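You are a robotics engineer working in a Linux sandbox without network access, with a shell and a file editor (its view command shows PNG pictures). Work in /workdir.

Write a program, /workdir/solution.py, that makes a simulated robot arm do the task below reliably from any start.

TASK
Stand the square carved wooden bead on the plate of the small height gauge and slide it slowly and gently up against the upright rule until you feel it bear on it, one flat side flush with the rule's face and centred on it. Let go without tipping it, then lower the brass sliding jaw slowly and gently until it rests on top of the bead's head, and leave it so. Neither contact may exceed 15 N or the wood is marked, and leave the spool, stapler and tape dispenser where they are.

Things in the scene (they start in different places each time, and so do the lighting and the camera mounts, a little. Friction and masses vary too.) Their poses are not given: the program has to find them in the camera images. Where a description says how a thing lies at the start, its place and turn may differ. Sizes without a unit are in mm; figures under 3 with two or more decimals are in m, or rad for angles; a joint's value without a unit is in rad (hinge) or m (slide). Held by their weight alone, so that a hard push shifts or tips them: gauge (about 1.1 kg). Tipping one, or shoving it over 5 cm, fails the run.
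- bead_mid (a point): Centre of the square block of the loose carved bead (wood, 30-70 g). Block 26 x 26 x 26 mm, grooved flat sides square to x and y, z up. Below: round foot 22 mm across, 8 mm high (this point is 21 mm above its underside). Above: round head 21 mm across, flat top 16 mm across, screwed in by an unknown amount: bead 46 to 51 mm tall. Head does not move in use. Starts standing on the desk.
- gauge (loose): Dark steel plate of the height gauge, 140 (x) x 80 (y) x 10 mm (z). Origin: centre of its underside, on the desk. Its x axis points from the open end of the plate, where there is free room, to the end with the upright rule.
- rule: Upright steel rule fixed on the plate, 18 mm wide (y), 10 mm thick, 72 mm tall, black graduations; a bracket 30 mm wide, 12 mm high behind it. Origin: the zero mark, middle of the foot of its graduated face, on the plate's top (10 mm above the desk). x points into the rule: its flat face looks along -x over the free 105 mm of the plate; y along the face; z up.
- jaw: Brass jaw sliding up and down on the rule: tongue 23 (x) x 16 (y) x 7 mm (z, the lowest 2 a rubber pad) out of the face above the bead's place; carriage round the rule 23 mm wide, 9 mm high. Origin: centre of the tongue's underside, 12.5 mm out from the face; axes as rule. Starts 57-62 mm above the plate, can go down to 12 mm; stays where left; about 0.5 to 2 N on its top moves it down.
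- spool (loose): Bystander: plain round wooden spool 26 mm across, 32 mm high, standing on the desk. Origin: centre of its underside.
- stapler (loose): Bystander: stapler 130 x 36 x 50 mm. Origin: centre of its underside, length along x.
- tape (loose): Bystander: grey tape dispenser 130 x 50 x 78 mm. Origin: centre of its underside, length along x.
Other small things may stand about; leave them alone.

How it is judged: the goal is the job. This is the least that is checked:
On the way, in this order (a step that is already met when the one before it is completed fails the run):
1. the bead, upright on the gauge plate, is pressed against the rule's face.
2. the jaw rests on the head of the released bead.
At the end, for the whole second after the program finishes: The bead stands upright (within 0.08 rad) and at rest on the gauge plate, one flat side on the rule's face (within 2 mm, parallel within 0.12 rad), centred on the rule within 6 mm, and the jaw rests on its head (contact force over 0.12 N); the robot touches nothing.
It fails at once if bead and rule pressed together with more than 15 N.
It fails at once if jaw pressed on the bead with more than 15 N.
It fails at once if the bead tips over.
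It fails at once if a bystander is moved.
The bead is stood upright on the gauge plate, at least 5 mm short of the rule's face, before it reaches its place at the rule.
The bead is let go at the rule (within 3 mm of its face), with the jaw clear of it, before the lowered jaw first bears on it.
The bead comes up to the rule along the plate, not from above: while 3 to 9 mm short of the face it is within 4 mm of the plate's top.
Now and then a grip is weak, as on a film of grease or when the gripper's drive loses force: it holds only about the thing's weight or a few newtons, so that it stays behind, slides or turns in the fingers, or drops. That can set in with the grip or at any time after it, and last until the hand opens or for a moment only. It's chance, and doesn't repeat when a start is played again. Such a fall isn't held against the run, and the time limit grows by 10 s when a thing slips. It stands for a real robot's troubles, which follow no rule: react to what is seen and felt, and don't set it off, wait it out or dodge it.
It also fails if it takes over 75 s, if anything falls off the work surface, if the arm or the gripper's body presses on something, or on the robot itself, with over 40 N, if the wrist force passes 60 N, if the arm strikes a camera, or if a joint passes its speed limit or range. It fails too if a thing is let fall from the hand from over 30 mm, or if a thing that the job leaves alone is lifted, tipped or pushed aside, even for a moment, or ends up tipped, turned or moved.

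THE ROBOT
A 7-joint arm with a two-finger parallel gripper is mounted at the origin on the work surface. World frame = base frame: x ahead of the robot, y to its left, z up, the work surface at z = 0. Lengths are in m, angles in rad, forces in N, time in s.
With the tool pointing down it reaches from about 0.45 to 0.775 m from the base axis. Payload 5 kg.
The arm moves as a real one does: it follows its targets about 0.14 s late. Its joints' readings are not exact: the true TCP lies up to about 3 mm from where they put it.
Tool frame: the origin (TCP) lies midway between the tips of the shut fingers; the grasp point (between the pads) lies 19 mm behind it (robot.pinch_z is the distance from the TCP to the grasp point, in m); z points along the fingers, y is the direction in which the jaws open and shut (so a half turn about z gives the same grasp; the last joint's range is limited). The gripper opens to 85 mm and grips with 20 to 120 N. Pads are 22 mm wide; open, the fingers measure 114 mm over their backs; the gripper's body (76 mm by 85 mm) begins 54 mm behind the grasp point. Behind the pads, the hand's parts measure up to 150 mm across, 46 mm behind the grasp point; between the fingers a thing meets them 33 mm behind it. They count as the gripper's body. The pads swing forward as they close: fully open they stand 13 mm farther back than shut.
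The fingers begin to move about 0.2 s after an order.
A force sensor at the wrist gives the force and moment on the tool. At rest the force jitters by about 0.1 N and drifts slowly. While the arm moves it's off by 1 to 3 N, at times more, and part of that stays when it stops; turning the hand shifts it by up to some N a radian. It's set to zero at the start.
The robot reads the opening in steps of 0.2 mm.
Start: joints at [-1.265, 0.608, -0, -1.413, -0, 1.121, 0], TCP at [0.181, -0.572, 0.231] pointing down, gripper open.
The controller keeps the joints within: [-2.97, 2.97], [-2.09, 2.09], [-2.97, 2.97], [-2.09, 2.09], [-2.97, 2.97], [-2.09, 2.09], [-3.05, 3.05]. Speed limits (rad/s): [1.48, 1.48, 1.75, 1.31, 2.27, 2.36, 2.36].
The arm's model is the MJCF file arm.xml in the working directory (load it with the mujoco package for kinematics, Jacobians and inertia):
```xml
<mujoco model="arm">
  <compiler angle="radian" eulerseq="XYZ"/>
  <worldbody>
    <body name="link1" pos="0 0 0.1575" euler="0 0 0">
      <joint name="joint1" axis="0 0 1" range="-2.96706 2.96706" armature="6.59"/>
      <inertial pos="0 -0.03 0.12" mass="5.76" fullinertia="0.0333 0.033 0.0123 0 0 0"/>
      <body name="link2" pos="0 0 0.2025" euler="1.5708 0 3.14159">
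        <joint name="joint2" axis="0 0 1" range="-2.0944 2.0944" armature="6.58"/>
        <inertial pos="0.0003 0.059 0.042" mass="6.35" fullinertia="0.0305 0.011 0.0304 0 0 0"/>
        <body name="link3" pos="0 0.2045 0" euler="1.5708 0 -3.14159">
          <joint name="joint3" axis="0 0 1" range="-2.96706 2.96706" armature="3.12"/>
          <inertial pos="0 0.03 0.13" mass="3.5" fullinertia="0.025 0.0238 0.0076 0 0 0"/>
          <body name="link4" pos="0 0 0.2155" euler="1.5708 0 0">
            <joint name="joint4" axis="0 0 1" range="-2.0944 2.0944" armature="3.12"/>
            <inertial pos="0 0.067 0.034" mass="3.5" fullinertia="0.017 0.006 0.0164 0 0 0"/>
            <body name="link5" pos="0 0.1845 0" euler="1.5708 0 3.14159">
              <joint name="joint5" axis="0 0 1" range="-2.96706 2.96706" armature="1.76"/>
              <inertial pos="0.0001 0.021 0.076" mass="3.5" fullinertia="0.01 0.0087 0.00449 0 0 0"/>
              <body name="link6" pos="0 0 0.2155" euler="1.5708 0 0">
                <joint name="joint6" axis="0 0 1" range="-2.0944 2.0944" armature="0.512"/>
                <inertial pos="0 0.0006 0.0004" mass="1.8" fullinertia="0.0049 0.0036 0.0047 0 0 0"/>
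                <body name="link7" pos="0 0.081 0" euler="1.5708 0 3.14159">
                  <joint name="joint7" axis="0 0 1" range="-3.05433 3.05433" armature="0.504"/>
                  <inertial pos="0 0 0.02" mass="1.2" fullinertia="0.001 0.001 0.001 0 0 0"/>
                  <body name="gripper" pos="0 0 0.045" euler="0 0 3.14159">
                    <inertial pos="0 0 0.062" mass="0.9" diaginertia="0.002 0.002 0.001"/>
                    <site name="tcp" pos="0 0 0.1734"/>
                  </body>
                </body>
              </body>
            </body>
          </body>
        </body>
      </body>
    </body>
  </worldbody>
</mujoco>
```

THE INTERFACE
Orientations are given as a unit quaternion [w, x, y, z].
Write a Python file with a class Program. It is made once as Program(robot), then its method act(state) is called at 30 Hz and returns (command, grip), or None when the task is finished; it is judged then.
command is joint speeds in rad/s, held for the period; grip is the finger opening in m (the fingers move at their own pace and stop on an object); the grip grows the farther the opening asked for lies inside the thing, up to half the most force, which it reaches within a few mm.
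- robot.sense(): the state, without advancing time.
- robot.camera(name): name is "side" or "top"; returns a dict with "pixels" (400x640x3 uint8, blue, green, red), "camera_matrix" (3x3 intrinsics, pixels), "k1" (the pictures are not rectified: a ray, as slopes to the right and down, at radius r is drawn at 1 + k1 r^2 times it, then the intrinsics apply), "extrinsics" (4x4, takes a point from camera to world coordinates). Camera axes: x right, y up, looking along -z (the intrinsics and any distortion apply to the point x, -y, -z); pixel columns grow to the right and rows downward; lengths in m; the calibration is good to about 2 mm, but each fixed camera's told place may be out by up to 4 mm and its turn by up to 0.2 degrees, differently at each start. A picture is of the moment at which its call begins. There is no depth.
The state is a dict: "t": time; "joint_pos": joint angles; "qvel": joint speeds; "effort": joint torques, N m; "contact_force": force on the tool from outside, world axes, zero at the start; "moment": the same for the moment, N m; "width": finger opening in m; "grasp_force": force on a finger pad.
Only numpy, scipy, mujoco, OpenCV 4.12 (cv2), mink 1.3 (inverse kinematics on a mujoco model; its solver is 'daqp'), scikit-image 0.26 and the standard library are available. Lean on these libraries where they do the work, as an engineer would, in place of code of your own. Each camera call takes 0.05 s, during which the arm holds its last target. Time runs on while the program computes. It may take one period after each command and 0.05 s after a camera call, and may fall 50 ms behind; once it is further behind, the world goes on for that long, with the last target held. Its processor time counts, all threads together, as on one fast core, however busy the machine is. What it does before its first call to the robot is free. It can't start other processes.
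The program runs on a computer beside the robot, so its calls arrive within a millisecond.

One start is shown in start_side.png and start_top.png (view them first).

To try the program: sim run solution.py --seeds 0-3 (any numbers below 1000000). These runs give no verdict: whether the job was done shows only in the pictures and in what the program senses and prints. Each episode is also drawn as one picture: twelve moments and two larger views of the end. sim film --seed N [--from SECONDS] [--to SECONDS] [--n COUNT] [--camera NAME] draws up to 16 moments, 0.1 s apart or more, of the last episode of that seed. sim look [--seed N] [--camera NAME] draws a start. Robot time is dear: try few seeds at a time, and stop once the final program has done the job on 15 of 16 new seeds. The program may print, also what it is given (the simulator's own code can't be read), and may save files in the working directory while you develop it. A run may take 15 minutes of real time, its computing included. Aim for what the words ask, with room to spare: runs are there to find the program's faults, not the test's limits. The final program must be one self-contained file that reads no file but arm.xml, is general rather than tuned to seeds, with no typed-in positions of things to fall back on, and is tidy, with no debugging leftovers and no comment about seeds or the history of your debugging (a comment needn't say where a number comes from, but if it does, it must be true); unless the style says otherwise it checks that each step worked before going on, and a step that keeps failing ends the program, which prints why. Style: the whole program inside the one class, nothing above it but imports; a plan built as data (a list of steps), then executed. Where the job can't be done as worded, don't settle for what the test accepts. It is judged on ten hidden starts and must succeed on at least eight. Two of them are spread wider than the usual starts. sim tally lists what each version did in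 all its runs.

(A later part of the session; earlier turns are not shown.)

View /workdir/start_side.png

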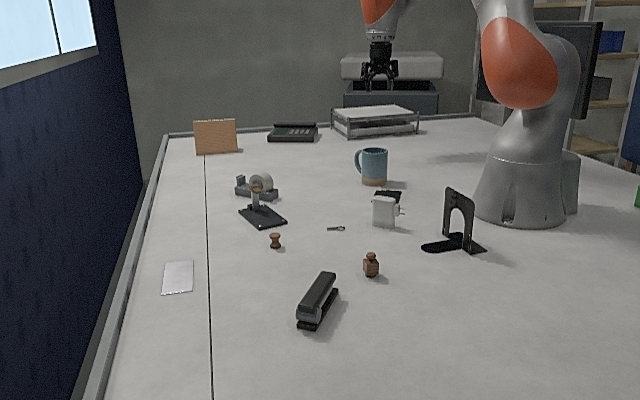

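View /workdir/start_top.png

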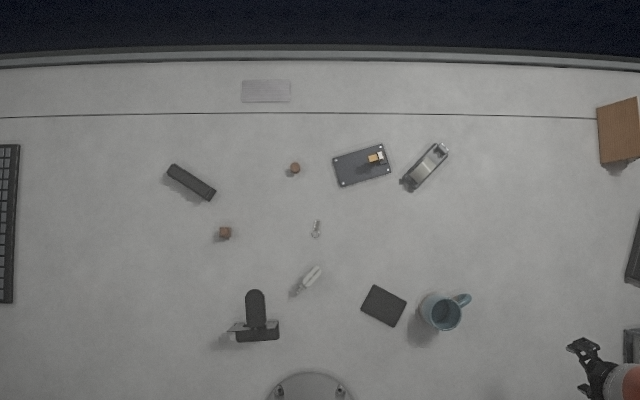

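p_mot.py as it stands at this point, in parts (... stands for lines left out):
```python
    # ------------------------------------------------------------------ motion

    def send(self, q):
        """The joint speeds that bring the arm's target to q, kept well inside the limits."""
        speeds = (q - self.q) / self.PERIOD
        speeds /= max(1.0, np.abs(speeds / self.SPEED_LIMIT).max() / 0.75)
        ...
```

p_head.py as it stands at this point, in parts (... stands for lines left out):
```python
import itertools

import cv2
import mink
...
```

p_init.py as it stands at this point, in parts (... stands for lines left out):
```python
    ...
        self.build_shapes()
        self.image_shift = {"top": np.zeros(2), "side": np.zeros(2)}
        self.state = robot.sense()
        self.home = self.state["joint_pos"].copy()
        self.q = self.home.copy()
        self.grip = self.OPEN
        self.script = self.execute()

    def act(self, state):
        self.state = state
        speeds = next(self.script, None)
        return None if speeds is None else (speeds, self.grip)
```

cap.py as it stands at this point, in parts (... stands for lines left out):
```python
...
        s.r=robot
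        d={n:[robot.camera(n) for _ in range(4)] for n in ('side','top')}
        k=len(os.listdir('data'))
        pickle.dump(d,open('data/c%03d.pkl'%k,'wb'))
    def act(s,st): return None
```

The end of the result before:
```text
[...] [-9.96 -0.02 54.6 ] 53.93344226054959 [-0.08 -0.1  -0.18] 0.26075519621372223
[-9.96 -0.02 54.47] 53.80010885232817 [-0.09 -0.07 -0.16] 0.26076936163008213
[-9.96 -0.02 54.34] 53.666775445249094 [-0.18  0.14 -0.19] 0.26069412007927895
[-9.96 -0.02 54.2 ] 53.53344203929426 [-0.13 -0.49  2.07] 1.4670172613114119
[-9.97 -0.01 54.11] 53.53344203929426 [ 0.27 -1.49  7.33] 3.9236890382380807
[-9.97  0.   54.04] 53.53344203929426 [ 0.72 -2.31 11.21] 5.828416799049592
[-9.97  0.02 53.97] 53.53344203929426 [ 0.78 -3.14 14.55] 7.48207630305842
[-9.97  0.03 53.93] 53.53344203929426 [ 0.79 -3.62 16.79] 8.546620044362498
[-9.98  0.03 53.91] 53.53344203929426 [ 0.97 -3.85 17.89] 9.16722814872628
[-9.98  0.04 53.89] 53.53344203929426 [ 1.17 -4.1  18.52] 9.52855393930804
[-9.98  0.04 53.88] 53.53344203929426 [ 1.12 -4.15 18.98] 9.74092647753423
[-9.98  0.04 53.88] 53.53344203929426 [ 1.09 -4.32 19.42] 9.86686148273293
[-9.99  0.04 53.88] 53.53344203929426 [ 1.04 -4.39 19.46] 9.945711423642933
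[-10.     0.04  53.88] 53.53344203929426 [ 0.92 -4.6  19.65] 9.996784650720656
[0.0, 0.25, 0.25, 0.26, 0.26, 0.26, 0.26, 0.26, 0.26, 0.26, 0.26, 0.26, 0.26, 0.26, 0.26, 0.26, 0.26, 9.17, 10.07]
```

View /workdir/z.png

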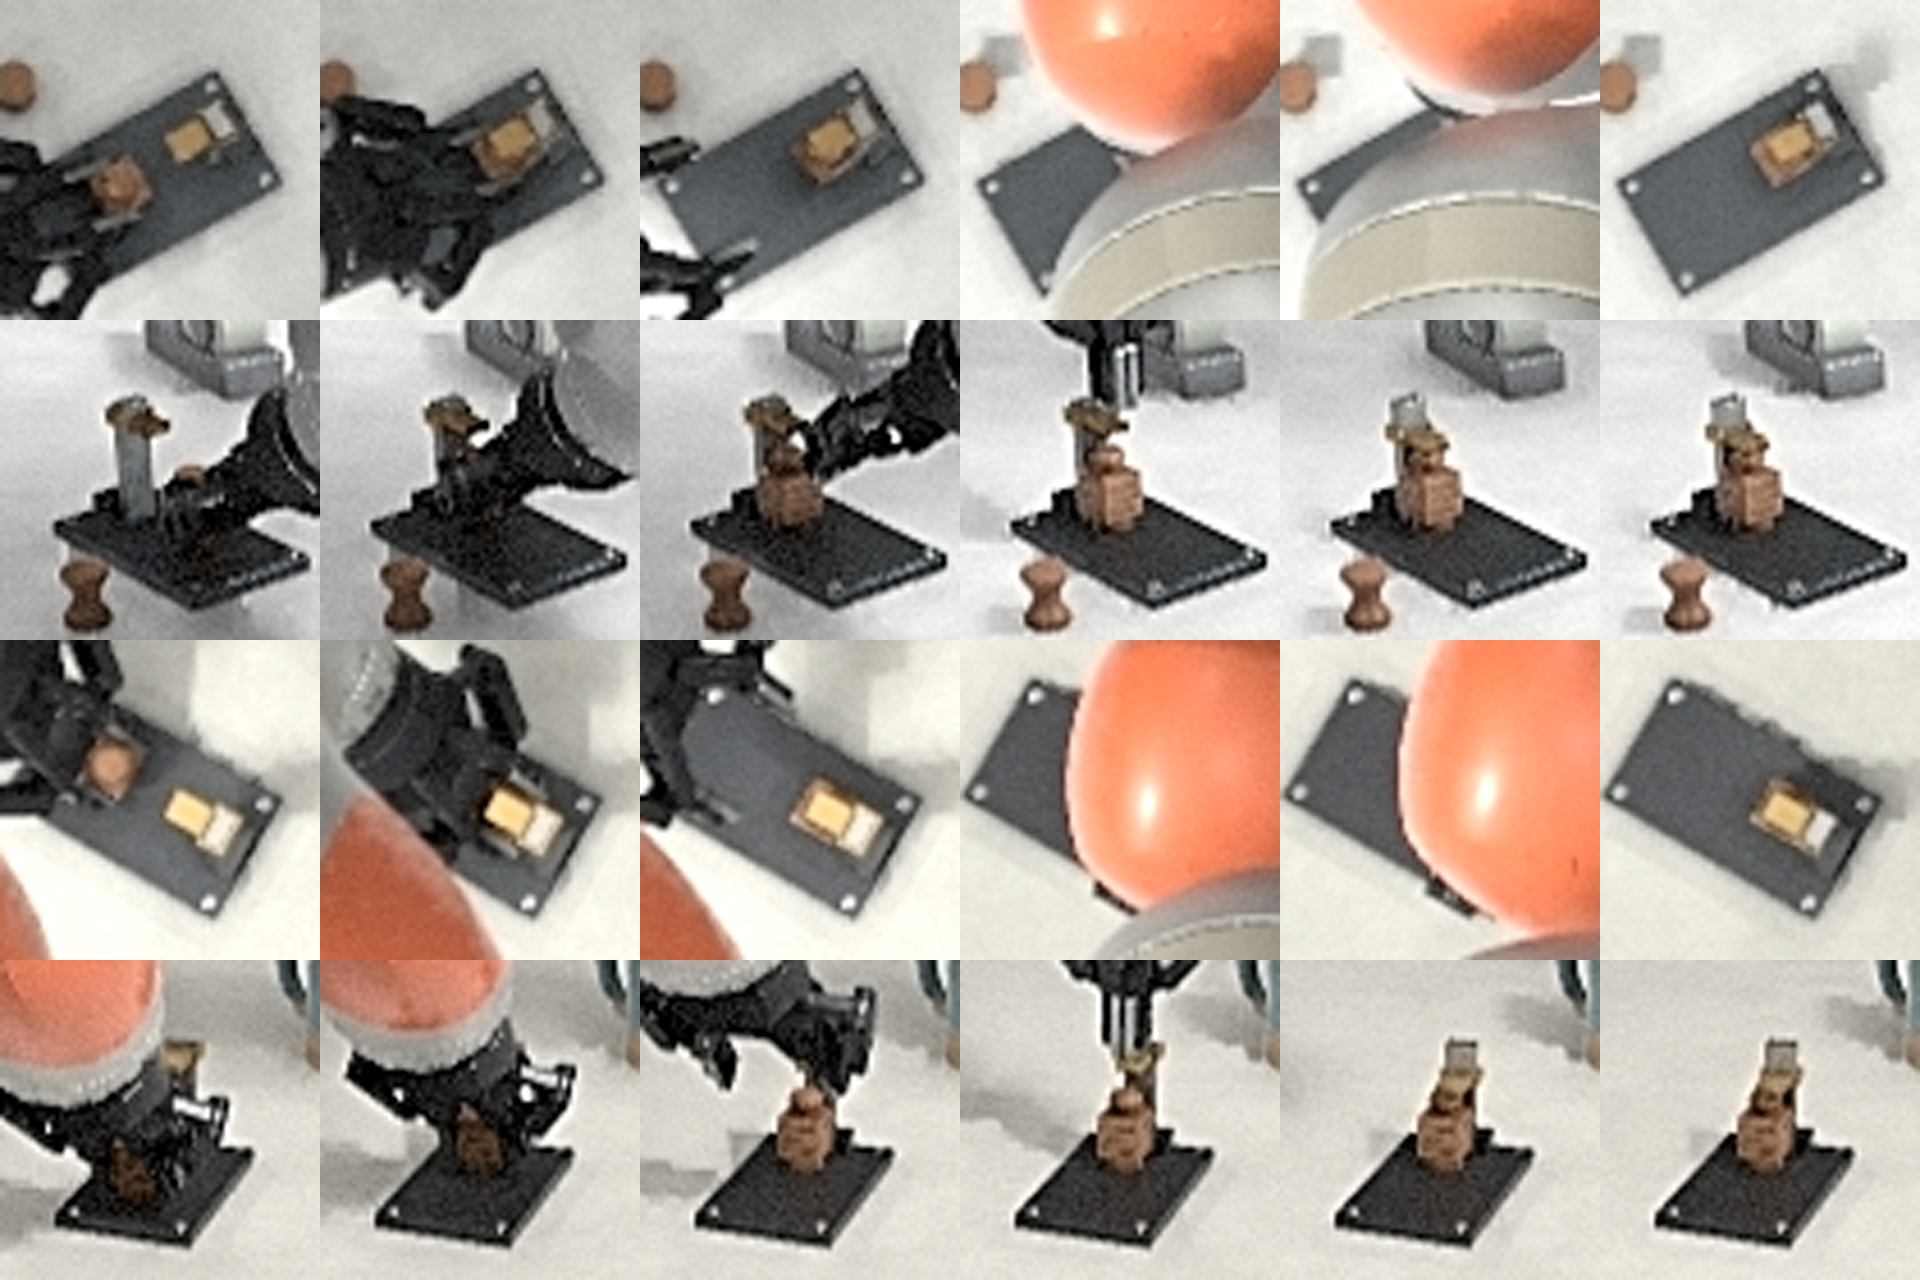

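```bash
cd /workdir; cat > solution.py <<'E'
import itertools

import cv2
import mink
import mujoco
import numpy as np
from scipy.optimize import least_squares
from scipy.spatial import cKDTree
from skimage.morphology import remove_small_holes


class Program:
    """Stands the bead on the height gauge, slides it up to the rule and lowers the jaw on to it.

    The hand leans away from the rule so that it passes under the jaw. The cameras give the places
    of things; the plate, the rule and the bead's head are found by touch. Poses are 4x4 matrices.
    """

    class Fault(Exception):
        """A step did not work; the message says why."""

    PERIOD = 1 / 30
    TRIES = 4
    UP = np.array([0, 0, 1.0])
    SPEED_LIMIT = np.array([1.48, 1.48, 1.75, 1.31, 2.27, 2.36, 2.36])

    PLATE_TOP = 0.010
    BEAD_MID = 0.021        # the block's centre above the bead's foot
    BEAD_HALF = 0.013       # half the block's width
    SET_DOWN = -0.055       # where the bead is stood, along the rule's x
    HOVER = 0.15            # tool height at which the arm swings over the clutter
    STAND_OFF = 0.08        # length of the straight way in to a grasp and out of it

    OPEN, HOLD, SHUT = 0.056, 0.018, 0.0
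    FIRM_GRIP = 30.0        # N on a pad
    PLATE_LOAD, RULE_LOAD, JAW_LOAD = 1.0, 1.8, 4.5     # N
    GIVE = 1.2e-4           # m/s of correction for each N of force error

    # The hand's lean (degrees), the fingertips' x and z in the bead's frame (mm), and a cost.
    # The steep grasps hold the block high and at the back, to keep the linkage clear of the jaw.
    GRASPS = ((45, 5, -5, 0.0), (55, 6, -4, 0.35), (37, 4, -5, 0.4), (30, 2, -4, 0.9),
              (20, -1, -1, 1.3), (10, -4, 1, 1.7), (0, -9, 1, 2.1))
    GRASPS_WHEN_LYING = ((45, 0, -5, 0.0), (55, 1, -4, 0.2), (35, -1, -5, 0.4),
                         (65, 3, -3, 0.8), (72, 4, -2, 1.2))

    # Spheres (x, y, z, radius) that stand for the open hand and the wrist, and for the bead.
    HAND = np.array([(0, side * y, z, r) for side in (-1, 1) for y, z, r in
                     ((33, -12, 13), (33, -30, 13), (42, -50, 16), (55, -72, 18), (52, -98, 20))]
                    + [(0, 0, z, r) for z, r in
                       ((-70, 22), (-120, 45), (-155, 45), (-200, 52), (-250, 60), (-300, 85))]) / 1000
    BEAD = np.array([(0, 0, -8, 18), (0, 0, 12, 18)]) / 1000

    def __init__(self, robot):
        cv2.setNumThreads(1)
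        self.robot = robot
        self.model = mujoco.MjModel.from_xml_path("arm.xml")
        self.arm = mink.Configuration(self.model)
        self.tool_task = mink.FrameTask("tcp", "site", position_cost=40.0, orientation_cost=1.0)
        self.elbow_task = mink.PostureTask(self.model, cost=[0, 0, 0.06, 0, 0, 0, 0], gain=0.03)
        self.elbow_task.set_target(np.zeros(7))
        self.limits = [mink.ConfigurationLimit(self.model, min_distance_from_limits=0.03)]
        self.build_shapes()

        self.image_shift = {"top": np.zeros(2), "side": np.zeros(2)}
        self.camera_error = np.zeros(3)     # where the arm has a point, less where the cameras have it
        self.rule = self.bead = self.clutter = self.empty_desk = None
        self.grasp = self.carry_height = self.bead_free = self.gap = self.gap_doubt = None
        self.holding = False

        self.state = robot.sense()
        self.home = self.state["joint_pos"].copy()
        self.q = self.home.copy()           # the arm's target
        self.grip = self.OPEN

        # Name, action, what to do if it fails, and the step to go on from after that.
        plan = [
            ("survey", self.survey, None, "survey"),
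            ("approach", self.approach, self.recover_bead, "approach"),
            ("grip", self.take_hold, self.recover_bead, "approach"),
            ("lift", self.lift, self.recover_bead, "approach"),
            ("carry", self.carry, self.recover_bead, "approach"),
            ("set down", self.set_down, self.recover_bead, "approach"),
            ("slide", self.slide, self.recover_bead, "approach"),
            ("let go", self.let_go, self.recover_bead, "approach"),
            ("lower jaw", self.lower_jaw, self.rise, "lower jaw"),
            ("withdraw", self.withdraw, None, "withdraw"),
        ]
        self.script = self.execute(plan)

    def act(self, state):
        self.state = state
        speeds = next(self.script, None)
        return None if speeds is None else (speeds, self.grip)

    def execute(self, plan):
        """Run the plan. Actions are generators of joint speeds, one for each control period."""
        names = [step[0] for step in plan]
        faults = dict.fromkeys(names, 0)
        index, repair = 0, None
        while index < len(plan):
            name, action, remedy, resume = plan[index]
            try:
                if repair:
                    yield from repair()
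                yield from action()
                index, repair = index + 1, None
            except self.Fault as fault:
                faults[name] += 1
                print(f"{self.state['t']:.1f} s, {name}: {fault}")
                if faults[name] == self.TRIES:
                    print(f"Giving up: '{name}' failed {self.TRIES} times.")
                    return
                index, repair = names.index(resume), remedy
        print(f"Done after {self.state['t']:.1f} s.")

    def require(self, condition, otherwise):
        if not condition:
            raise self.Fault(otherwise)

    # ------------------------------------------------------------------ the steps

    def survey(self):
        """Find the gauge, the bead and everything that is in the way."""
        yield from self.wait(0.1)
        views = [self.photograph(name, 2) for name in ("top", "side")]
        self.rule = self.fit_gauge(*views, self.spot_gauge(views[0]))
        self.bead = self.spot_bead(views)
        self.clutter = self.map_clutter(views)
        self.empty_desk = views[0]["warm"].copy()
        u, v = np.rint(self.project(views[0], self.bead[:3, 3])).astype(int).tolist()
        cv2.circle(self.empty_desk, (u, v), 13, 0, cv2.FILLED)

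    def approach(self):
        """Bring the open fingers round the block."""
        hover = self.plan_grasp()
        target = self.for_arm(self.bead) @ self.grasp
        if np.abs(self.tool_pose() - self.stood_off(target)).max() > 0.35 or self.far_from(self.stood_off(target)):
            yield from self.rise()
            yield from self.swing(hover)
        yield from self.move(self.stood_off(target), 0.12)
        yield from self.move(target, 0.08)

    def take_hold(self):
        self.grip = self.HOLD
        yield from self.wait(0.8)
        width = self.state["width"]
        self.require(0.0228 < width < 0.028, f"the fingers closed to {width * 1000:.0f} mm, not on the block's flats")
        self.require(self.grip_is_firm(), "the grip is weak")
        self.holding = True

    def lift(self):
        start = self.held_bead()
        yield from self.move_bead(self.at_height(start, self.carry_height), 0.06)
        yield from self.wait(0.2)
        if not self.grip_is_firm():
            yield from self.touch_down(start[2, 3])
            raise self.Fault("the grip went weak")

    def carry(self):
        goal = self.for_arm(self.on_plate(self.SET_DOWN))
        yield from self.move_bead(self.at_height(goal, self.carry_height), 0.14)

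    def set_down(self):
        """Stand the bead on the plate, see how it sits there, and line it up with the rule."""
        level = self.PLATE_TOP + self.BEAD_MID
        felt = yield from self.touch_down(level)
        held = self.held_bead()
        seen, from_above = self.see_held_bead(self.shifted(held, -self.camera_error))
        x, y, _ = self.in_rule_frame(seen[:3, 3])
        tilt = self.angles(seen)[1]
        if abs(tilt) > 0.17:
            upright = held @ self.frame(pitch=-np.clip(tilt, -0.5, 0.3))
            yield from self.move_bead(self.shifted(upright, 0.006 * self.UP), 0.02)
            yield from self.touch_down(held[2, 3] - 0.002)
            raise self.Fault(f"the bead has turned {tilt:.2f} rad in the fingers")
        self.require(felt, "the bead did not bear on the plate")
        self.require(abs(held[2, 3] - level) < 0.004 and abs(x - self.SET_DOWN) < 0.012,
                     "the bead has slid in the fingers")
        self.require(self.grip_is_firm(), "the grip went weak")
        self.camera_error -= y * self.rule[:3, 1]
        self.gap = -x - self.BEAD_HALF
        self.gap_doubt = 0.004 if from_above else 0.009

    def slide(self):
        """Slide the bead along the plate, centring it on the way, until it bears on the rule."""
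        ahead, across = self.rule[:3, 0], self.rule[:3, 1]
        start = self.held_bead()[:3, 3]
        stride = ahead * (self.gap - self.gap_doubt) + across * ((self.for_arm(self.rule)[:3, 3] - start) @ across)
        length = np.linalg.norm(stride)
        blocked = yield from self.advance(stride / length, 0.010, length, 2.5, self.bead_free, self.PLATE_LOAD)
        self.require(not blocked, "the bead met something short of the rule")
        yield from self.advance(ahead, 0.0015, 0.0005, 2.5, self.bead_free, self.PLATE_LOAD)
        sliding = self.bead_free + ahead * ((self.recent_force() - self.bead_free) @ ahead)
        felt = yield from self.advance(ahead, 0.0015, 2 * self.gap_doubt, 0.9, sliding, self.PLATE_LOAD)
        self.require(felt, "the rule was not felt")
        force = yield from self.bear(sliding, ahead * self.RULE_LOAD - self.UP * self.PLATE_LOAD, 1.0)
        self.require(force @ ahead > 0.5 * self.RULE_LOAD, "the bead does not bear on the rule")

    def let_go(self):
        """Open the hand, draw it back, and see that the bead stands squarely at the rule."""
        yield from self.release()
        views = self.clear_views(self.bead[:3, 3])
        self.check_bead_at_rule(views)

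    def lower_jaw(self):
        """Press the tongue down with the shut fingertips until the bead's head stops it."""
        self.grip = self.SHUT
        flip = self.tool_pose()[:3, 1] @ self.rule[:3, 1] < 0
        over = self.for_arm(self.rule) @ self.frame((-0.021, 0, 0.075)) @ self.hand_on_bead(0, 0, 0, flip)
        yield from self.move(self.shifted(over, 0.025 * self.UP), 0.1)
        yield from self.move(over, 0.06)
        free = yield from self.feel()
        blocked = yield from self.advance(-self.UP, 0.004, 0.013, 3.5, free)
        self.require(not blocked, "the fingers met something above the bead's height")
        felt = yield from self.advance(-self.UP, 0.0012, 0.013, 3.0, free)
        self.require(felt, "the jaw did not meet the bead")
        force = yield from self.bear(free, -self.UP * self.JAW_LOAD, 0.9)
        self.require(-force[2] > 3.0, "the jaw does not bear on the bead")
        yield from self.advance(self.UP, 0.002, 0.0008, np.inf, free)

    def withdraw(self):
        yield from self.move(self.at_height(self.tool_pose(), 0.12), 0.08)
        yield from self.wait(0.15)
        self.check_bead_at_rule(self.clear_views(self.bead[:3, 3]), jaw_drop=0.011)

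    def recover_bead(self):
        """Free the hand and find the bead again, turning the arm aside if it hides it."""
        if self.grip == self.HOLD:
            yield from self.release()
        if self.search_bead():
            return
        yield from self.rise()
        yield from self.swing(np.r_[np.arctan2(self.bead[1, 3], self.bead[0, 3]) - 1.0, self.q[1:]])
        yield from self.wait(0.3)
        self.require(self.search_bead(), "the bead is not to be seen")

    # ------------------------------------------------------------------ parts of steps

    def grip_is_firm(self):
        return self.state["grasp_force"] > self.FIRM_GRIP

    def held_bead(self):
        """Where the arm has the bead, if it has not slipped."""
        return self.tool_pose() @ np.linalg.inv(self.grasp)

    def touch_down(self, level):
        """Lower the bead until it stands, its centre expected at that level; whether that was felt."""
        def above(height):
            return self.held_bead()[2, 3] - level - height

        self.bead_free = yield from self.feel()
        felt = yield from self.advance(-self.UP, 0.012, above(0.004), 2.0, self.bead_free)
        if not felt:
            self.bead_free = yield from self.feel()
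            felt = yield from self.advance(-self.UP, 0.0025, above(-0.004), 0.8, self.bead_free)
        if felt:
            yield from self.bear(self.bead_free, -self.UP * self.PLATE_LOAD, 0.6)
        return felt

    def release(self):
        self.bead = self.shifted(self.held_bead(), -self.camera_error)
        self.holding, self.grip = False, self.OPEN
        yield from self.wait(0.6)
        yield from self.move(self.stood_off(self.tool_pose()), 0.1)
        yield from self.wait(0.15)

    def rise(self):
        pose = self.tool_pose()
        if pose[2, 3] < self.HOVER - 0.005:
            yield from self.move(self.at_height(pose, self.HOVER), 0.12)

    def check_bead_at_rule(self, views, jaw_drop=0.0):
        self.require(views, "the arm hides the bead from both cameras")
        self.bead, likeness = self.fit_resting_bead(views, self.on_plate(-self.BEAD_HALF)[:3, 3], jaw_drop)
        self.require(likeness > 0 and self.bead[2, 2] > 0.9, "the bead does not stand at the rule")
        x, y, _ = self.in_rule_frame(self.bead[:3, 3])
        gap = -x - self.BEAD_HALF
        skew = self.wrap(4 * (self.angles(self.bead)[0] - self.angles(self.rule)[0])) / 4
        from_above = views[0]["name"] == "top"
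        self.require(gap < (0.002 if from_above else 0.006) and abs(y) < 0.0045 and abs(skew) < (0.15 if from_above else 0.4),
                     f"the bead is {gap * 1000:.1f} mm short, {y * 1000:.1f} mm aside and {skew:.2f} rad askew")

    # ------------------------------------------------------------------ motion

    def send(self, q):
        """The joint speeds that bring the arm's target to q, kept well inside the limits."""
        self.require(not self.holding or self.state["width"] > 0.0228, "the bead has slipped out of the fingers")
        speeds = (q - self.q) / self.PERIOD
        speeds /= max(1.0, np.abs(speeds / self.SPEED_LIMIT).max() / 0.75)
        self.q = self.q + speeds * self.PERIOD
        return speeds

    def track(self, pose):
        return self.send(self.solve(pose, self.q, 2))

    def wait(self, seconds):
        for _ in range(round(seconds / self.PERIOD)):
            yield self.send(self.q)

    def ease(self, seconds):
        share = np.linspace(0, 1, int(seconds / self.PERIOD) + 2)[1:]
        return share ** 3 * (10 - 15 * share + 6 * share ** 2)

    def swing(self, q):
        start = self.q
        for share in self.ease(max(0.8, 2.7 * np.abs((q - start) / self.SPEED_LIMIT).max())):
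            yield self.send(start + share * (q - start))

    def move(self, goal, speed, held=np.eye(4)):
        """Move in a straight line, stopping at a knock; held is the tool's pose in the frame steered."""
        start = self.tool_pose() @ np.linalg.inv(held)
        before = self.state["contact_force"]
        seconds = max(np.linalg.norm((goal - start)[:3, 3]) / speed, np.linalg.norm(self.turn(start, goal)) / 0.7)
        for share in self.ease(seconds + 0.35):
            self.require(np.linalg.norm(self.state["contact_force"] - before) < 18, "the hand ran into something")
            yield self.track(self.between(start, goal, share) @ held)

    def move_bead(self, goal, speed):
        yield from self.move(goal, speed, self.grasp)

    def recent_force(self, periods=6):
        return np.mean(self.forces[-periods:], axis=0)

    def feel(self):
        """The force reading once the arm has come to rest."""
        yield from self.wait(0.45)
        return self.recent_force()

    def advance(self, direction, speed, distance, limit, zero, load=None):
        """Go on until resisted by more than limit; returns whether that happened.

        Forces count from the reading zero. With a load, the tool keeps pressing down that hard.
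        """
        pose = self.tool_pose()
        for _ in range(round(distance / speed / self.PERIOD)):
            force = self.recent_force(2) - zero
            if -force @ direction > limit:
                # The target runs ahead of the arm: take it back, or the force would keep growing.
                lead = (pose - self.tool_pose(self.state["joint_pos"]))[:3, 3] @ direction
                yield self.track(self.shifted(pose, -0.8 * lead * direction))
                return True
            velocity = direction * speed
            if load is not None:
                velocity = velocity + self.UP * self.GIVE * (force[2] - load)
            pose = self.shifted(pose, velocity * self.PERIOD)
            yield self.track(pose)
        return False

    def bear(self, zero, wanted, seconds):
        """Press with the wanted force, giving way along it and vertically; returns the force reached."""
        pose = self.tool_pose()
        flat = wanted * (1, 1, 0) / (np.linalg.norm(wanted[:2]) + 1e-9)
        for _ in range(round(seconds / self.PERIOD)):
            lack = wanted + self.state["contact_force"] - zero
            pose = self.shifted(pose, (flat * (lack @ flat) + self.UP * lack[2]) * self.GIVE * self.PERIOD)
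            yield self.track(pose)
        return zero - self.recent_force()

    # ------------------------------------------------------------------ kinematics and planning

    def tool_pose(self, q=None):
        self.arm.update(self.q if q is None else q)
        return self.arm.get_transform_frame_to_world("tcp", "site").as_matrix()

    def solve(self, pose, q, rounds):
        """Joint angles near q for a tool pose. At the edge of reach it is the tilt that gives way."""
        self.arm.update(q)
        self.tool_task.set_target(mink.SE3.from_matrix(pose))
        for _ in range(rounds):
            step = mink.solve_ik(self.arm, [self.tool_task, self.elbow_task], 1.0, "daqp",
                                 damping=1e-2, limits=self.limits)
            self.arm.integrate_inplace(step / max(1.0, np.abs(step).max() / 0.4), 1.0)
        return self.arm.q

    def reach(self, free, exact):
        """Joint angles at the first pose if the arm can go on through the free poses, where the
        hand may tilt a little, and then through the exact ones; otherwise None."""
        wrist = free[0][:3, 3] - 0.3 * free[0][:3, 2]
        q = np.r_[np.arctan2(wrist[1], wrist[0]), self.home[1:]]
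        across = self.tool_pose(q)[:3, :3].T @ free[0][:3, 1]
        q[6] = np.clip(np.arctan2(-across[0], across[1]), -2.9, 2.9)
        first = q = self.solve(free[0], q, 12)
        for pose, slack in [(p, 0.15) for p in free] + [(p, 0.004) for p in exact]:
            q = self.solve(pose, q, 3)
            if np.abs(self.tool_pose(q) - pose).max() > slack or q[5] < 0.2 or abs(q[6]) > 2.95:
                return None
        return first

    def clearance(self, poses, spheres):
        """The least gap between the clutter and spheres carried through the poses."""
        centres = np.array([self.apply(pose, spheres[:, :3]) for pose in poses])
        return (self.clutter.query(centres, distance_upper_bound=0.12)[0] - spheres[:, 3]).min()

    def hand_on_bead(self, lean, x, z, flip=False):
        """The tool's pose in the bead's frame, leaning back from +x (degrees and mm)."""
        return self.frame((x / 1000, 0, z / 1000), pitch=np.pi - np.radians(lean)) @ self.frame(yaw=np.pi * flip)

    def lowest_carry(self, bead, goal, grasp, margin):
        """The least height of the bead's centre at which the way to the goal is clear."""
        local = self.in_rule_frame(bead[:3, 3])
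        if bead[2, 2] > 0.9 and self.over_plate(local) and local[0] < -0.008:
            return bead[2, 3] + 0.002
        for height in (0.052, 0.07, 0.09, 0.12, 0.16):
            way = self.route(self.at_height(bead, height), self.at_height(goal, height), 20)
            if min(self.clearance(way, self.BEAD), self.clearance([p @ grasp for p in way], self.HAND)) > margin:
                break
        return height

    def plan_grasp(self):
        """Choose the sides to grip, the lean and the carrying height; returns the joints for hovering."""
        standing = self.bead[2, 2] > 0.9
        goal = self.on_plate(self.SET_DOWN)
        options = []
        for quarter in range(4 if standing else 1):
            bead = self.bead @ self.frame(yaw=quarter * np.pi / 2)
            for *shape, cost in self.GRASPS if standing else self.GRASPS_WHEN_LYING:
                grasp = self.hand_on_bead(*shape)
                room = self.clearance([bead @ grasp, self.stood_off(bead @ grasp), goal @ grasp], self.HAND)
                cost += 0.3 * abs(self.turn(bead, goal)[0]) + 100 * max(0, 0.012 - room)
                options.append((cost, bead, shape, room))
        for _, bead, shape, room in sorted(options, key=lambda option: option[0]):
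            height = self.lowest_carry(bead, goal, self.hand_on_bead(*shape), min(room, 0.01))
            way = ([bead] + self.route(self.at_height(bead, height), self.at_height(goal, height), 8)
                   + [self.on_plate(self.SET_DOWN - 0.005), self.on_plate(0)])
            found = []
            for flip in (False, True):
                grasp = self.hand_on_bead(*shape, flip)
                entry = self.stood_off(bead @ grasp)
                q = self.reach([self.at_height(entry, self.HOVER), entry], [p @ grasp for p in way])
                if q is not None:
                    found.append((q, grasp))
            if found:
                hover, self.grasp = min(found, key=lambda f: abs(f[0][6] - self.q[6]))
                self.bead, self.carry_height = bead, height
                return hover
        raise self.Fault("no grasp of the bead is within the arm's reach")

    # ------------------------------------------------------------------ geometry

    @staticmethod
    def frame(xyz=(0, 0, 0), yaw=0.0, pitch=0.0):
        """A pose turned by yaw about z, then by pitch about its own y."""
        cy, sy, cp, sp = np.cos(yaw), np.sin(yaw), np.cos(pitch), np.sin(pitch)
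        return np.array([[cy * cp, -sy, cy * sp, xyz[0]],
                         [sy * cp, cy, sy * sp, xyz[1]],
                         [-sp, 0, cp, xyz[2]],
                         [0, 0, 0, 1.0]])

    @staticmethod
    def angles(pose):
        """Yaw and pitch, as frame() takes them."""
        return np.arctan2((-pose[0, 1], -pose[2, 0]), (pose[1, 1], pose[2, 2]))

    @staticmethod
    def wrap(angle):
        return (angle + np.pi) % (2 * np.pi) - np.pi

    def turn(self, start, end):
        return self.wrap(self.angles(end) - self.angles(start))

    def between(self, start, end, share):
        place = (start + share * (end - start))[:3, 3]
        return self.frame(place, *(self.angles(start) + share * self.turn(start, end)))

    def route(self, start, end, count):
        return [self.between(start, end, share) for share in np.linspace(0, 1, count)]

    @staticmethod
    def apply(pose, points):
        return np.asarray(points) @ pose[:3, :3].T + pose[:3, 3]

    @staticmethod
    def shifted(pose, offset):
        out = pose.copy()
        out[:3, 3] += offset
        return out

    def at_height(self, pose, height):
        return self.shifted(pose, (0, 0, height - pose[2, 3]))

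    def stood_off(self, tool):
        return tool @ self.frame((0, 0, -self.STAND_OFF))

    def for_arm(self, seen):
        return self.shifted(seen, self.camera_error)

    def on_plate(self, x):
        return self.rule @ self.frame((x, 0, self.BEAD_MID))

    def in_rule_frame(self, points):
        return self.apply(np.linalg.inv(self.rule), points)

    @staticmethod
    def over_plate(local, margin=0.0):
        """Whether points given in the rule's frame lie over the plate."""
        return (np.abs(local[..., 0] + 0.035) < 0.07 + margin) & (np.abs(local[..., 1]) < 0.04 + margin)

    @staticmethod
    def box(x, y, z):
        """The six faces of a box with the given ranges (mm), as (corners, outward normal)."""
        corners = np.array(list(itertools.product(x, y, z)))
        return [(corners[corners[:, axis] == span[end]] / 1000, np.eye(3)[axis] * (2 * end - 1))
                for axis, span in enumerate((x, y, z)) for end in (0, 1)]

    @staticmethod
    def lathed(*rings, centre=(0, 0)):
        """A convex solid of revolution through rings of (height, radius) in mm, as one patch."""
        angle = np.linspace(0, 2 * np.pi, 12, endpoint=False)
        points = [np.c_[centre[0] + r * np.cos(angle), centre[1] + r * np.sin(angle), np.full(12, z)]
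                  for z, r in rings]
        return [(np.vstack(points) / 1000, None)]

    def build_shapes(self):
        """Outlines for the picture fits, as convex patches listed from the bottom up."""
        self.bead_shape = (self.lathed((-21, 11), (-13, 11))
                           + self.box((-13, 13), (-13, 13), (-13, 13))
                           + self.lathed((14, 5), (20, 10.5), (24, 10.5), (27.5, 8)))
        self.spool_shape = self.lathed((-21, 13), (-16, 13), (-5, 7)) + self.lathed((-5, 7), (6, 13), (11, 13))
        screws = [self.lathed((1, 3.5), centre=(x, y))[0] for x in (-97, 27) for y in (-32, 32)]
        self.plate_shape = (self.box((-105, 35), (-40, 40), (-10, 0)) + screws
                            + self.box((10, 22), (-15, 15), (0, 12))
                            + self.box((0, 10), (-9, 9), (0, 72)))
        self.jaw_shape = (self.box((-2.5, 12.5), (-11.5, 11.5), (60, 69))
                          + self.box((-24, -2.5), (-8, 8), (60, 67)))
        self.rule_tip_shape = self.box((0, 10), (-9, 9), (69, 72))
        self.finger_shapes = [self.box((-11, 11), y, (-55, 0)) for y in ((-20, -12.5), (12.5, 20))]

    # ------------------------------------------------------------------ pictures

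    def photograph(self, name, shots=1):
        """A view: calibration, plus brightness and warmth (red less blue) relative to the desk."""
        frames = [self.robot.camera(name) for _ in range(shots)]
        pixels = np.mean([f["pixels"] for f in frames], axis=0, dtype=np.float32)
        pixels /= np.median(pixels[200::4, 160:480:4].reshape(-1, 3), axis=0)
        return {"name": name, "K": frames[0]["camera_matrix"], "k1": frames[0]["k1"],
                "pose": frames[0]["extrinsics"], "shift": self.image_shift[name],
                "light": pixels @ np.float32([0.114, 0.587, 0.299]),
                "warm": pixels[..., 2] - pixels[..., 0]}

    def in_sight(self, view, point):
        """Whether the camera's line of sight to a point passes clear of the arm."""
        hand = self.apply(self.tool_pose(), self.HAND[4:, :3])
        joints = [self.arm.data.body(name).xpos for name in ("link2", "link4", "link6")]
        limbs = np.vstack([np.linspace(a, b, 8) for a, b in zip(joints, joints[1:])])
        centres = np.vstack([hand, limbs]) - point
        radii = np.r_[self.HAND[4:, 3], np.full(len(limbs), 0.085)]
        ray = view["pose"][:3, 3] - point
        ray /= np.linalg.norm(ray)
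        miss = np.linalg.norm(centres - np.outer((centres @ ray).clip(0), ray), axis=1)
        return (miss - radii).min() > 0.005

    def clear_views(self, point):
        views = [self.photograph(name, 2) for name in ("top", "side")]
        return [view for view in views if self.in_sight(view, point)]

    @staticmethod
    def project(view, points):
        local = (points - view["pose"][:3, 3]) @ view["pose"][:3, :3]
        slope = local[..., :2] / local[..., 2:] * (-1, 1)
        slope *= 1 + view["k1"] * np.sum(slope ** 2, axis=-1, keepdims=True)
        return slope * np.diag(view["K"])[:2] + view["K"][:2, 2] + view["shift"]

    @staticmethod
    def unproject(view, pixel, height):
        """The point at the given height that is drawn at this pixel."""
        drawn = np.float64([[pixel - view["shift"]]])
        u, v = cv2.undistortPoints(drawn, view["K"], np.array([view["k1"], 0, 0, 0])).ravel()
        eye, ray = view["pose"][:3, 3], view["pose"][:3, :3] @ (u, -v, -1)
        return eye + ray * (height - eye[2]) / ray[2]

    def sample(self, view, image, points):
        """The image's values at the pixels where world points are drawn."""
        u, v = np.rint(self.project(view, points)).astype(int).T
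        return image[v.clip(0, image.shape[0] - 1), u.clip(0, image.shape[1] - 1)]

    @staticmethod
    def warm_spots(warmth):
        """Pixel centres of the small wood- or brass-coloured patches."""
        _, _, stats, centres = cv2.connectedComponentsWithStats(np.uint8(warmth > 0.08))
        return [c for c, area in zip(centres, stats[:, cv2.CC_STAT_AREA]) if 20 < area < 500]

    def window(self, view, points, margin=4):
        """The part of a view round some world points."""
        pixels = self.project(view, points)
        size = view["light"].shape[::-1]
        low = np.clip(pixels.min(axis=0).astype(int) - margin, 0, np.subtract(size, 8))
        high = np.clip(pixels.max(axis=0).astype(int) + margin + 2, low + 8, size)
        rows, cols = slice(low[1], high[1]), slice(low[0], high[0])
        grid = np.float32(np.mgrid[rows, cols][::-1].reshape(2, -1))
        return dict(view, grid=grid, light=view["light"][rows, cols], warm=view["warm"][rows, cols])

    def coverage(self, window, solids):
        """The share of each pixel taken by each visible patch; later solids hide earlier ones."""
        layers, owners = [], []
        for owner, (shape, pose) in enumerate(solids):
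            eye = (window["pose"][:3, 3] - pose[:3, 3]) @ pose[:3, :3]
            patches = [points for points, normal in (shape if eye[2] > 0 else shape[::-1])
                       if normal is None or normal @ (eye - points[0]) > 0]
            pixels = np.float32(self.project(window, self.apply(pose, np.vstack(patches))))
            for outline in np.split(pixels, np.cumsum([len(p) for p in patches[:-1]], dtype=int)):
                hull = cv2.convexHull(outline)[:, 0]
                edge = np.diff(hull, axis=0, append=hull[:1])
                inward = edge[:, ::-1] * np.float32((-1, 1)) / (np.hypot(*edge.T)[:, None] + 1e-9)
                layers.append((inward @ window["grid"] - (inward * hull).sum(axis=1)[:, None]).min(axis=0))
                owners.append(owner)
        cover = np.clip(0.5 + np.array(layers) / 1.3, 0, 1)
        cover[:-1] *= np.cumprod(1 - cover[:0:-1], axis=0)[::-1]
        return cover, np.array(owners)

    def mismatch(self, window, solids):
        """Model less picture, each patch taking the shade that suits it best.

        Brightness is sharp but includes shadows; warmth is free of shadows but blurred.
        """
        cover, owners = self.coverage(window, solids)
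        count, size = len(cover), window["light"].shape
        sharp = np.vstack([cover] + [cover[owners == k].sum(axis=0) for k in range(len(solids))]).T
        soft = cv2.GaussianBlur(np.ascontiguousarray(sharp).reshape(*size, -1), (0, 0), 1.4)
        errors = []
        for basis, image, noise in ((sharp, window["light"], 0.1), (soft, window["warm"], 0.012)):
            basis = np.c_[basis.reshape(image.size, -1), np.ones(image.size)]
            ridge = np.diag(np.where(np.arange(basis.shape[1]) < count, 0.7, 1e-3))
            shades = np.linalg.solve(basis.T @ basis + ridge, basis.T @ image.ravel())
            errors.append((basis @ shades - image.ravel()) / noise)
        return np.concatenate(errors)

    @staticmethod
    def refine(residuals, count):
        """Robust least squares on unknowns that start at 0, scaled so that 1 is about a millimetre."""
        def jacobian(x):
            base = residuals(x)
            return np.transpose([(residuals(x + 0.05 * e) - base) / 0.05 for e in np.eye(count)])

        fit = least_squares(residuals, np.zeros(count), jacobian, loss="soft_l1",
                            ftol=1e-3, max_nfev=15, x_scale=3.0)
        return fit.x, fit.cost

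    # ------------------------------------------------------------------ finding things

    def gauge_scene(self, rule, *things, jaw_drop=0.0):
        """The gauge's solids, with things on its plate, in the order in which they hide each other."""
        jaw = self.shifted(rule, -jaw_drop * self.UP)
        return [(self.plate_shape, rule), *things, (self.jaw_shape, jaw), (self.rule_tip_shape, rule)]

    def spot_gauge(self, top):
        """A rough pose of the rule: the brass spot with a dark plate of the right size under it."""
        inside = [(x, y, 0) for x in np.linspace(-0.098, -0.045, 6) for y in np.linspace(-0.03, 0.03, 5)]
        around = ([(x, y, 0) for x in np.linspace(-0.1, 0.03, 8) for y in (-0.052, 0.052)]
                  + [(-0.117, y, 0) for y in np.linspace(-0.03, 0.03, 5)])
        best, best_score = None, 0.15
        for pixel in self.warm_spots(top["warm"]):
            tongue = self.unproject(top, pixel, self.PLATE_TOP + 0.066)
            if not 0.25 < np.hypot(*tongue[:2]) < 0.85:
                continue
            for yaw in np.linspace(-np.pi, np.pi, 72, endpoint=False):
                rule = self.frame((*tongue[:2], self.PLATE_TOP), yaw) @ self.frame((0.010, 0, 0))
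                dark, pale = (self.sample(top, top["light"], self.apply(rule, p)) for p in (inside, around))
                score = (pale.mean() - dark.mean() - dark.std()) / np.median(pale)
                if score > best_score:
                    best, best_score = rule, score
        self.require(best is not None, "the gauge is not to be seen")
        return best

    def fit_gauge(self, top, side, guess):
        """The rule's pose from above; the side camera's pictures are then shifted to agree with it."""
        extent = self.apply(guess, np.vstack([points for points, _ in self.plate_shape + self.jaw_shape]))
        above, beside = self.window(top, extent), self.window(side, extent)

        def pose(x):
            return guess @ self.frame((x[0] / 1000, x[1] / 1000, 0), x[2] / 70)

        x, _ = self.refine(lambda x: self.mismatch(above, self.gauge_scene(pose(x))), 3)
        scene = self.gauge_scene(pose(x))
        shift, _ = self.refine(lambda s: self.mismatch(dict(beside, shift=side["shift"] + s / 2), scene), 2)
        self.image_shift["side"] += shift / 2
        return pose(x)

    def bead_windows(self, views, centre, radius):
        return [self.window(view, centre + radius * np.vstack([np.eye(3), -np.eye(3), 1.3 * self.UP]))
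                for view in views]

    def fit_pose(self, windows, guesses, scene, tilting=False):
        """Pose and misfit of a thing on a level surface, refined from the best of the guesses.

        scene(pose, window) lists the solids to draw. The thing may shift and turn about the vertical,
        or if tilting about its own y. Each picture may slip a little as a whole.
        """
        def residuals(pose, slips):
            parts = [self.mismatch(dict(w, shift=w["shift"] + slip), scene(pose, w)) * (1 if w["name"] == "top" else 0.6)
                     for w, slip in zip(windows, slips)]
            return np.concatenate(parts + [3 * slips.ravel()])

        def pose(x):
            yaw, pitch = self.angles(guess) + x[2] / 15 * np.eye(2)[int(tilting)]
            return self.frame(guess[:3, 3] + (x[0] / 1000, x[1] / 1000, 0), yaw, pitch)

        still = np.zeros((len(windows), 2))
        guess = min(guesses, key=lambda g: np.abs(residuals(g, still)).sum())
        x, misfit = self.refine(lambda x: residuals(pose(x), x[3:].reshape(-1, 2) / 2), 3 + still.size)
        return pose(x), misfit

    def spot_bead(self, views):
        """The standing bead: the wooden thing on the desk that looks least like the spool."""
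        best, best_lead = None, 0.9
        for pixel in self.warm_spots(views[0]["warm"]):
            centre = np.r_[self.unproject(views[0], pixel, 0.034)[:2], self.BEAD_MID]
            if self.over_plate(self.in_rule_frame(centre)) or not 0.25 < np.hypot(*centre[:2]) < 0.85:
                continue
            windows = self.bead_windows(views, centre, 0.023)
            guesses = [self.frame(centre, yaw) for yaw in np.arange(6) * np.pi / 12]
            pose, as_bead = self.fit_pose(windows, guesses, lambda p, _: [(self.bead_shape, p)])
            _, as_spool = self.fit_pose(windows, guesses[:1], lambda p, _: [(self.spool_shape, p)])
            if as_spool / as_bead > best_lead:
                best, best_lead = pose, as_spool / as_bead
        self.require(best is not None, "the bead is not to be seen")
        return best

    def see_held_bead(self, expected):
        """The pose of the bead held on the plate, and whether it could be seen from above."""
        views = self.clear_views(expected[:3, 3] + 0.015 * self.UP)
        if not views:
            return expected, False
        expected = self.at_height(expected, self.PLATE_TOP + self.BEAD_MID)
        from_above = views[0]["name"] == "top"

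        def scene(pose, window):
            hand = self.shifted(expected, self.rule[:3, 1] * ((pose - expected)[:3, 3] @ self.rule[:3, 1])) @ self.grasp
            far, near = self.finger_shapes[::1 if (window["pose"][:3, 3] - hand[:3, 3]) @ hand[:3, 1] > 0 else -1]
            return self.gauge_scene(self.rule, (far, hand), (self.bead_shape, pose), (near, hand))

        guesses = [expected @ self.frame((x, y, 0), pitch=pitch) for x in (-0.006, 0, 0.006)
                   for y in (-0.004, 0, 0.004) for pitch in ((-0.4, 0, 0.4) if from_above else (0,))]
        windows = self.bead_windows(views, expected[:3, 3], 0.024)
        return self.fit_pose(windows, guesses, scene, tilting=from_above)[0], from_above

    def fit_resting_bead(self, views, point, jaw_drop=0.0):
        """The free bead near a point, standing or lying, and how much of the pictures it explains."""
        def scene(pose, _):
            return self.gauge_scene(self.rule, (self.bead_shape, pose), jaw_drop=jaw_drop)

        floor = self.PLATE_TOP * self.over_plate(self.in_rule_frame(point))
        windows = self.bead_windows(views, np.r_[point[:2], floor + 0.018], 0.03)
        standing = [self.frame((*point[:2], floor + self.BEAD_MID), yaw) for yaw in np.arange(6) * np.pi / 12]
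        lying = [self.frame((*point[:2], floor + self.BEAD_HALF), yaw, np.pi / 2) @ self.frame((0, 0, -0.003))
                 for yaw in np.arange(16) * np.pi / 8]
        fits = [self.fit_pose(windows, guesses, scene) for guesses in (standing, lying)]
        if fits[1][1] < fits[0][1]:
            end_for_end = fits[1][0] @ self.frame((0, 0, 0.005)) @ np.diag([1, -1, -1, 1])
            fits.append(self.fit_pose(windows, [end_for_end], scene))
        pose, misfit = min(fits, key=lambda fit: fit[1])
        _, without = self.fit_pose(windows, standing[:1], lambda *_: self.gauge_scene(self.rule, jaw_drop=jaw_drop))
        return pose, 0.7 * without - misfit

    def search_bead(self):
        """Look for the bead where wood has appeared and where it was let go; whether it was found."""
        top, side = (self.photograph(name, 2) for name in ("top", "side"))
        last = self.bead[:3, 3]
        places = [self.unproject(top, pixel, 0.028) for pixel in self.warm_spots(top["warm"] - self.empty_desk)]
        if np.linalg.norm(self.in_rule_frame(last)[:2]) < 0.04:
            places.append(last)
        fits = [self.fit_resting_bead([top, side] if self.in_sight(side, place) else [top], place)
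                for place in places if np.linalg.norm(place - last) < 0.4 and self.in_sight(top, place)]
        pose, likeness = max(fits, key=lambda fit: fit[1], default=(None, 0))
        if likeness > 0:
            self.bead = pose
        return likeness > 0

    def map_clutter(self, views):
        """The rule, and columns rising from the desk that both cameras see as part of some other thing."""
        ground = np.mgrid[0.18:0.9:0.005, -0.55:0.6:0.005, 0:1].reshape(3, -1).T
        ground = ground[~self.over_plate(self.in_rule_frame(ground), 0.015)
                        & (np.linalg.norm(ground[:, :2] - self.bead[:2, 3], axis=1) > 0.036)]
        masks = []
        for view in views:
            level = np.log(cv2.medianBlur(view["light"], 3).clip(0) + 0.07)
            edges = np.uint8(cv2.morphologyEx(level, cv2.MORPH_GRADIENT, np.ones((3, 3))) > 0.07)
            closed = cv2.morphologyEx(edges, cv2.MORPH_CLOSE, np.ones((5, 5)))
            filled = np.uint8(remove_small_holes(closed > 0, max_size=2500))
            masks.append(cv2.morphologyEx(filled, cv2.MORPH_OPEN, np.ones((7, 7))) > 0)
        points = [self.apply(self.rule, [(0.005, 0, 0.02), (0.005, 0, 0.04), (0.005, 0, 0.068), (-0.018, 0, 0.065)])]
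        for height in np.arange(0.008, 0.15, 0.007):
            for view, mask in zip(views, masks):
                ground = ground[self.sample(view, mask, ground + (0, 0, height))]
            if height > 0.02:
                points.append(ground + (0, 0, height))
        return cKDTree(np.vstack(points))
E
python3 - <<'E'
s=open('solution.py').read()
s=s.replace("import itertools\n","import collections\nimport itertools\n")
s=s.replace("        self.state = state\n","        self.state = state\n        self.forces.append(state[\"contact_force\"])\n")
s=s.replace("        self.home = self","        self.forces = collections.deque(maxlen=10)\n        self.home = self")
s=s.replace("np.mean(self.forces[-periods:], axis=0)","np.mean(list(self.forces)[-periods:], axis=0)")
s=s.replace('''        if np.abs(self.tool_pose() - self.stood_off(target)).max() > 0.35 or self.far_from(self.stood_off(target)):
''','''        entry = self.stood_off(target)
        way = entry - self.tool_pose()
        if np.linalg.norm(way[:3, 3]) > 0.05 or np.abs(way).max() > 0.4:
''').replace("self.move(self.stood_off(target), 0.12)","self.move(entry, 0.12)")
open('solution.py','w').write(s)
E
cat > t3.py <<'E'
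import pickle,numpy as np,time,cv2,sys
from solution import Program
from t1 import tile
np.set_printoptions(precision=3,suppress=True,linewidth=160)
class Fake:
    def __init__(s,k): s.d=pickle.load(open('data/c%03d.pkl'%k,'rb')); s.i=0
    def camera(s,n): s.i+=1; return s.d[n][s.i%len(s.d[n])]
    def sense(s): return dict(t=0,joint_pos=np.array([-1.265, 0.608, -0, -1.413, -0, 1.121, 0]),width=.085)
def start(k):
    P=Program(Fake(k)); list(P.survey()); return P
def desc(P,T): return (P.in_rule_frame(T[:3,3])*1e3).round(1), P.turn(P.rule,T)
if __name__=='__main__':
  for k in range(16):
    P=start(k); t=time.time(); q=P.plan_grasp()
    print(k,P.rule[:2,3],P.bead[:2,3],'lean %.0f'%np.degrees(np.arccos(-P.grasp[2,2])),'turn',P.turn(P.bead,P.rule)[0].round(2),'h',P.carry_height,q,'room %.3f'%P.clearance([P.bead@P.grasp,P.on_plate(P.SET_DOWN)@P.grasp],P.HAND),round(time.time()-t,2))
  for k,f in ((1,'e000'),(0,'e001')):
    P=start(k); L,sn,rule,bead,P.grasp,sh=pickle.load(open('logs/%s.pkl'%f,'rb'))
    for n in ('plate','back','up','park'):
        P.robot.d=sn[n]; P.q=sn[n]['q']; t=time.time()
        if n=='plate':
            T,a=P.see_held_bead(P.held_bead()); print(n,a,desc(P,P.held_bead()),desc(P,T))
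        else:
            c=P.on_plate(-.013)[:3,3]; V=P.clear_views(c)
            T,l=P.fit_resting_bead(V,c,0 if n=='back' else .011); print(n,[v['name'] for v in V],desc(P,T),l)
        print(time.time()-t)
E
export OPENBLAS_NUM_THREADS=1; python3 t3.py
```

```text
0 [ 0.462 -0.144] [0.594 0.286] lean 45 turn -1.36 h 0.052 [ 1.077  0.891 -0.341 -1.456 -0.654  0.96  -1.124] room 0.030 0.06
1 [ 0.677 -0.106] [0.497 0.126] lean 45 turn 0.19 h 0.052 [ 0.924  0.797 -0.27  -1.63  -0.577  1.146 -0.823] room 0.009 0.07
2 [ 0.422 -0.267] [0.527 0.268] lean 45 turn 0.01 h 0.07 [ 0.717  1.406 -0.305 -0.334 -0.099  2.064 -0.58 ] room 0.010 0.06
3 [ 0.62  -0.256] [0.551 0.254] lean 45 turn -0.73 h 0.07 [ 1.006  0.94  -0.262 -1.327 -0.559  1.234 -0.963] room 0.024 0.06
4 [ 0.442 -0.178] [0.364 0.213] lean 30 turn 0.86 h 0.16 [ 0.635  0.774 -0.031 -1.476 -0.079  1.407 -0.168] room 0.009 0.07
5 [ 0.509 -0.165] [0.527 0.274] lean 30 turn -0.72 h 0.12 [ 0.848  0.887 -0.151 -1.264 -0.361  1.268 -0.939] room 0.010 0.07
6 [ 0.528 -0.103] [0.562 0.224] lean 45 turn -1.14 h 0.052 [ 1.172  0.739 -0.462 -1.829 -0.824  0.663 -1.056] room 0.040 0.07
7 [ 0.555 -0.128] [0.48  0.338] lean 45 turn -0.13 h 0.052 [ 0.884  1.322 -0.126 -0.509 -0.315  1.97  -0.623] room 0.053 0.05
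8 [ 0.57  -0.183] [0.538 0.194] lean 45 turn -0.22 h 0.052 [ 1.009  0.836 -0.298 -1.557 -0.616  1.084 -0.939] room 0.005 0.06
9 [ 0.504 -0.229] [0.599 0.262] lean 37 turn -0.21 h 0.07 [ 0.879  0.94  -0.227 -1.233 -0.486  1.177 -1.123] room 0.024 0.07
10 [ 0.625 -0.292] [0.465 0.156] lean 45 turn 0.03 h 0.052 [ 0.668  1.029 -0.119 -1.115 -0.3    1.68  -0.509] room 0.053 0.09
11 [ 0.403 -0.179] [0.403 0.319] lean 45 turn 2.43 h 0.052 [-0.193  0.664  0.406 -1.96   0.81   0.786  0.869] room 0.010 0.09
12 [ 0.584 -0.078] [0.585 0.123] lean 45 turn 2.45 h 0.052 [-0.3    1.012  0.219 -1.166  0.498  1.409  0.891] room 0.021 0.07
13 [ 0.514 -0.118] [0.486 0.366] lean 37 turn 0.37 h 0.07 [ 0.74   1.402 -0.115 -0.252 -0.046  2.064 -0.266] room 0.026 0.12
14 [ 0.697 -0.125] [0.621 0.114] lean 37 turn 2.13 h 0.052 [ 0.079  1.446  0.138 -0.139  0.052  2.064  0.318] room 0.026 0.15
15 [ 0.494 -0.089] [0.545 0.074] lean 45 turn 0.25 h 0.052 [ 0.389  1.233 -0.106 -0.693 -0.268  1.914 -0.507] room 0.021 0.06
plate True (array([-54.9,  -0. ,  21.1]), array([-0.   , -0.001])) (array([-56.8,   0.5,  21. ]), array([-0.   ,  0.227]))
0.43068361282348633
back ['top', 'side'] (array([-14.1,   1.1,  21. ]), array([1.485, 0.   ])) 545.0299092256028
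2.1758551597595215
up ['side'] (array([-12.4,  -0.7,  21. ]), array([1.45, 0.  ])) 542.5078704966306
1.0904088020324707
park ['top', 'side'] (array([-15.5,   1.8,  21. ]), array([1.54, 0.  ])) 1045.8234584027155
3.2880325317382812
plate True (array([-55.1,   0. ,  13.9]), array([-0., -0.])) (array([-65. ,   3.3,  21. ]), array([-0.   ,  0.329]))
0.7701897621154785
back ['top', 'side'] (array([-14.1,   3.3,  21. ]), array([-3.123,  0.   ])) 791.0591923140662
2.431684970855713
up ['side'] (array([-12.4,   3.2,  21. ]), array([-3.123,  0.   ])) 399.79415680411836
1.6211223602294922
park ['top', 'side'] (array([-14. ,   3.3,  21. ]), array([3.134, 0.   ])) 798.0352266998702
2.4938549995422363
```

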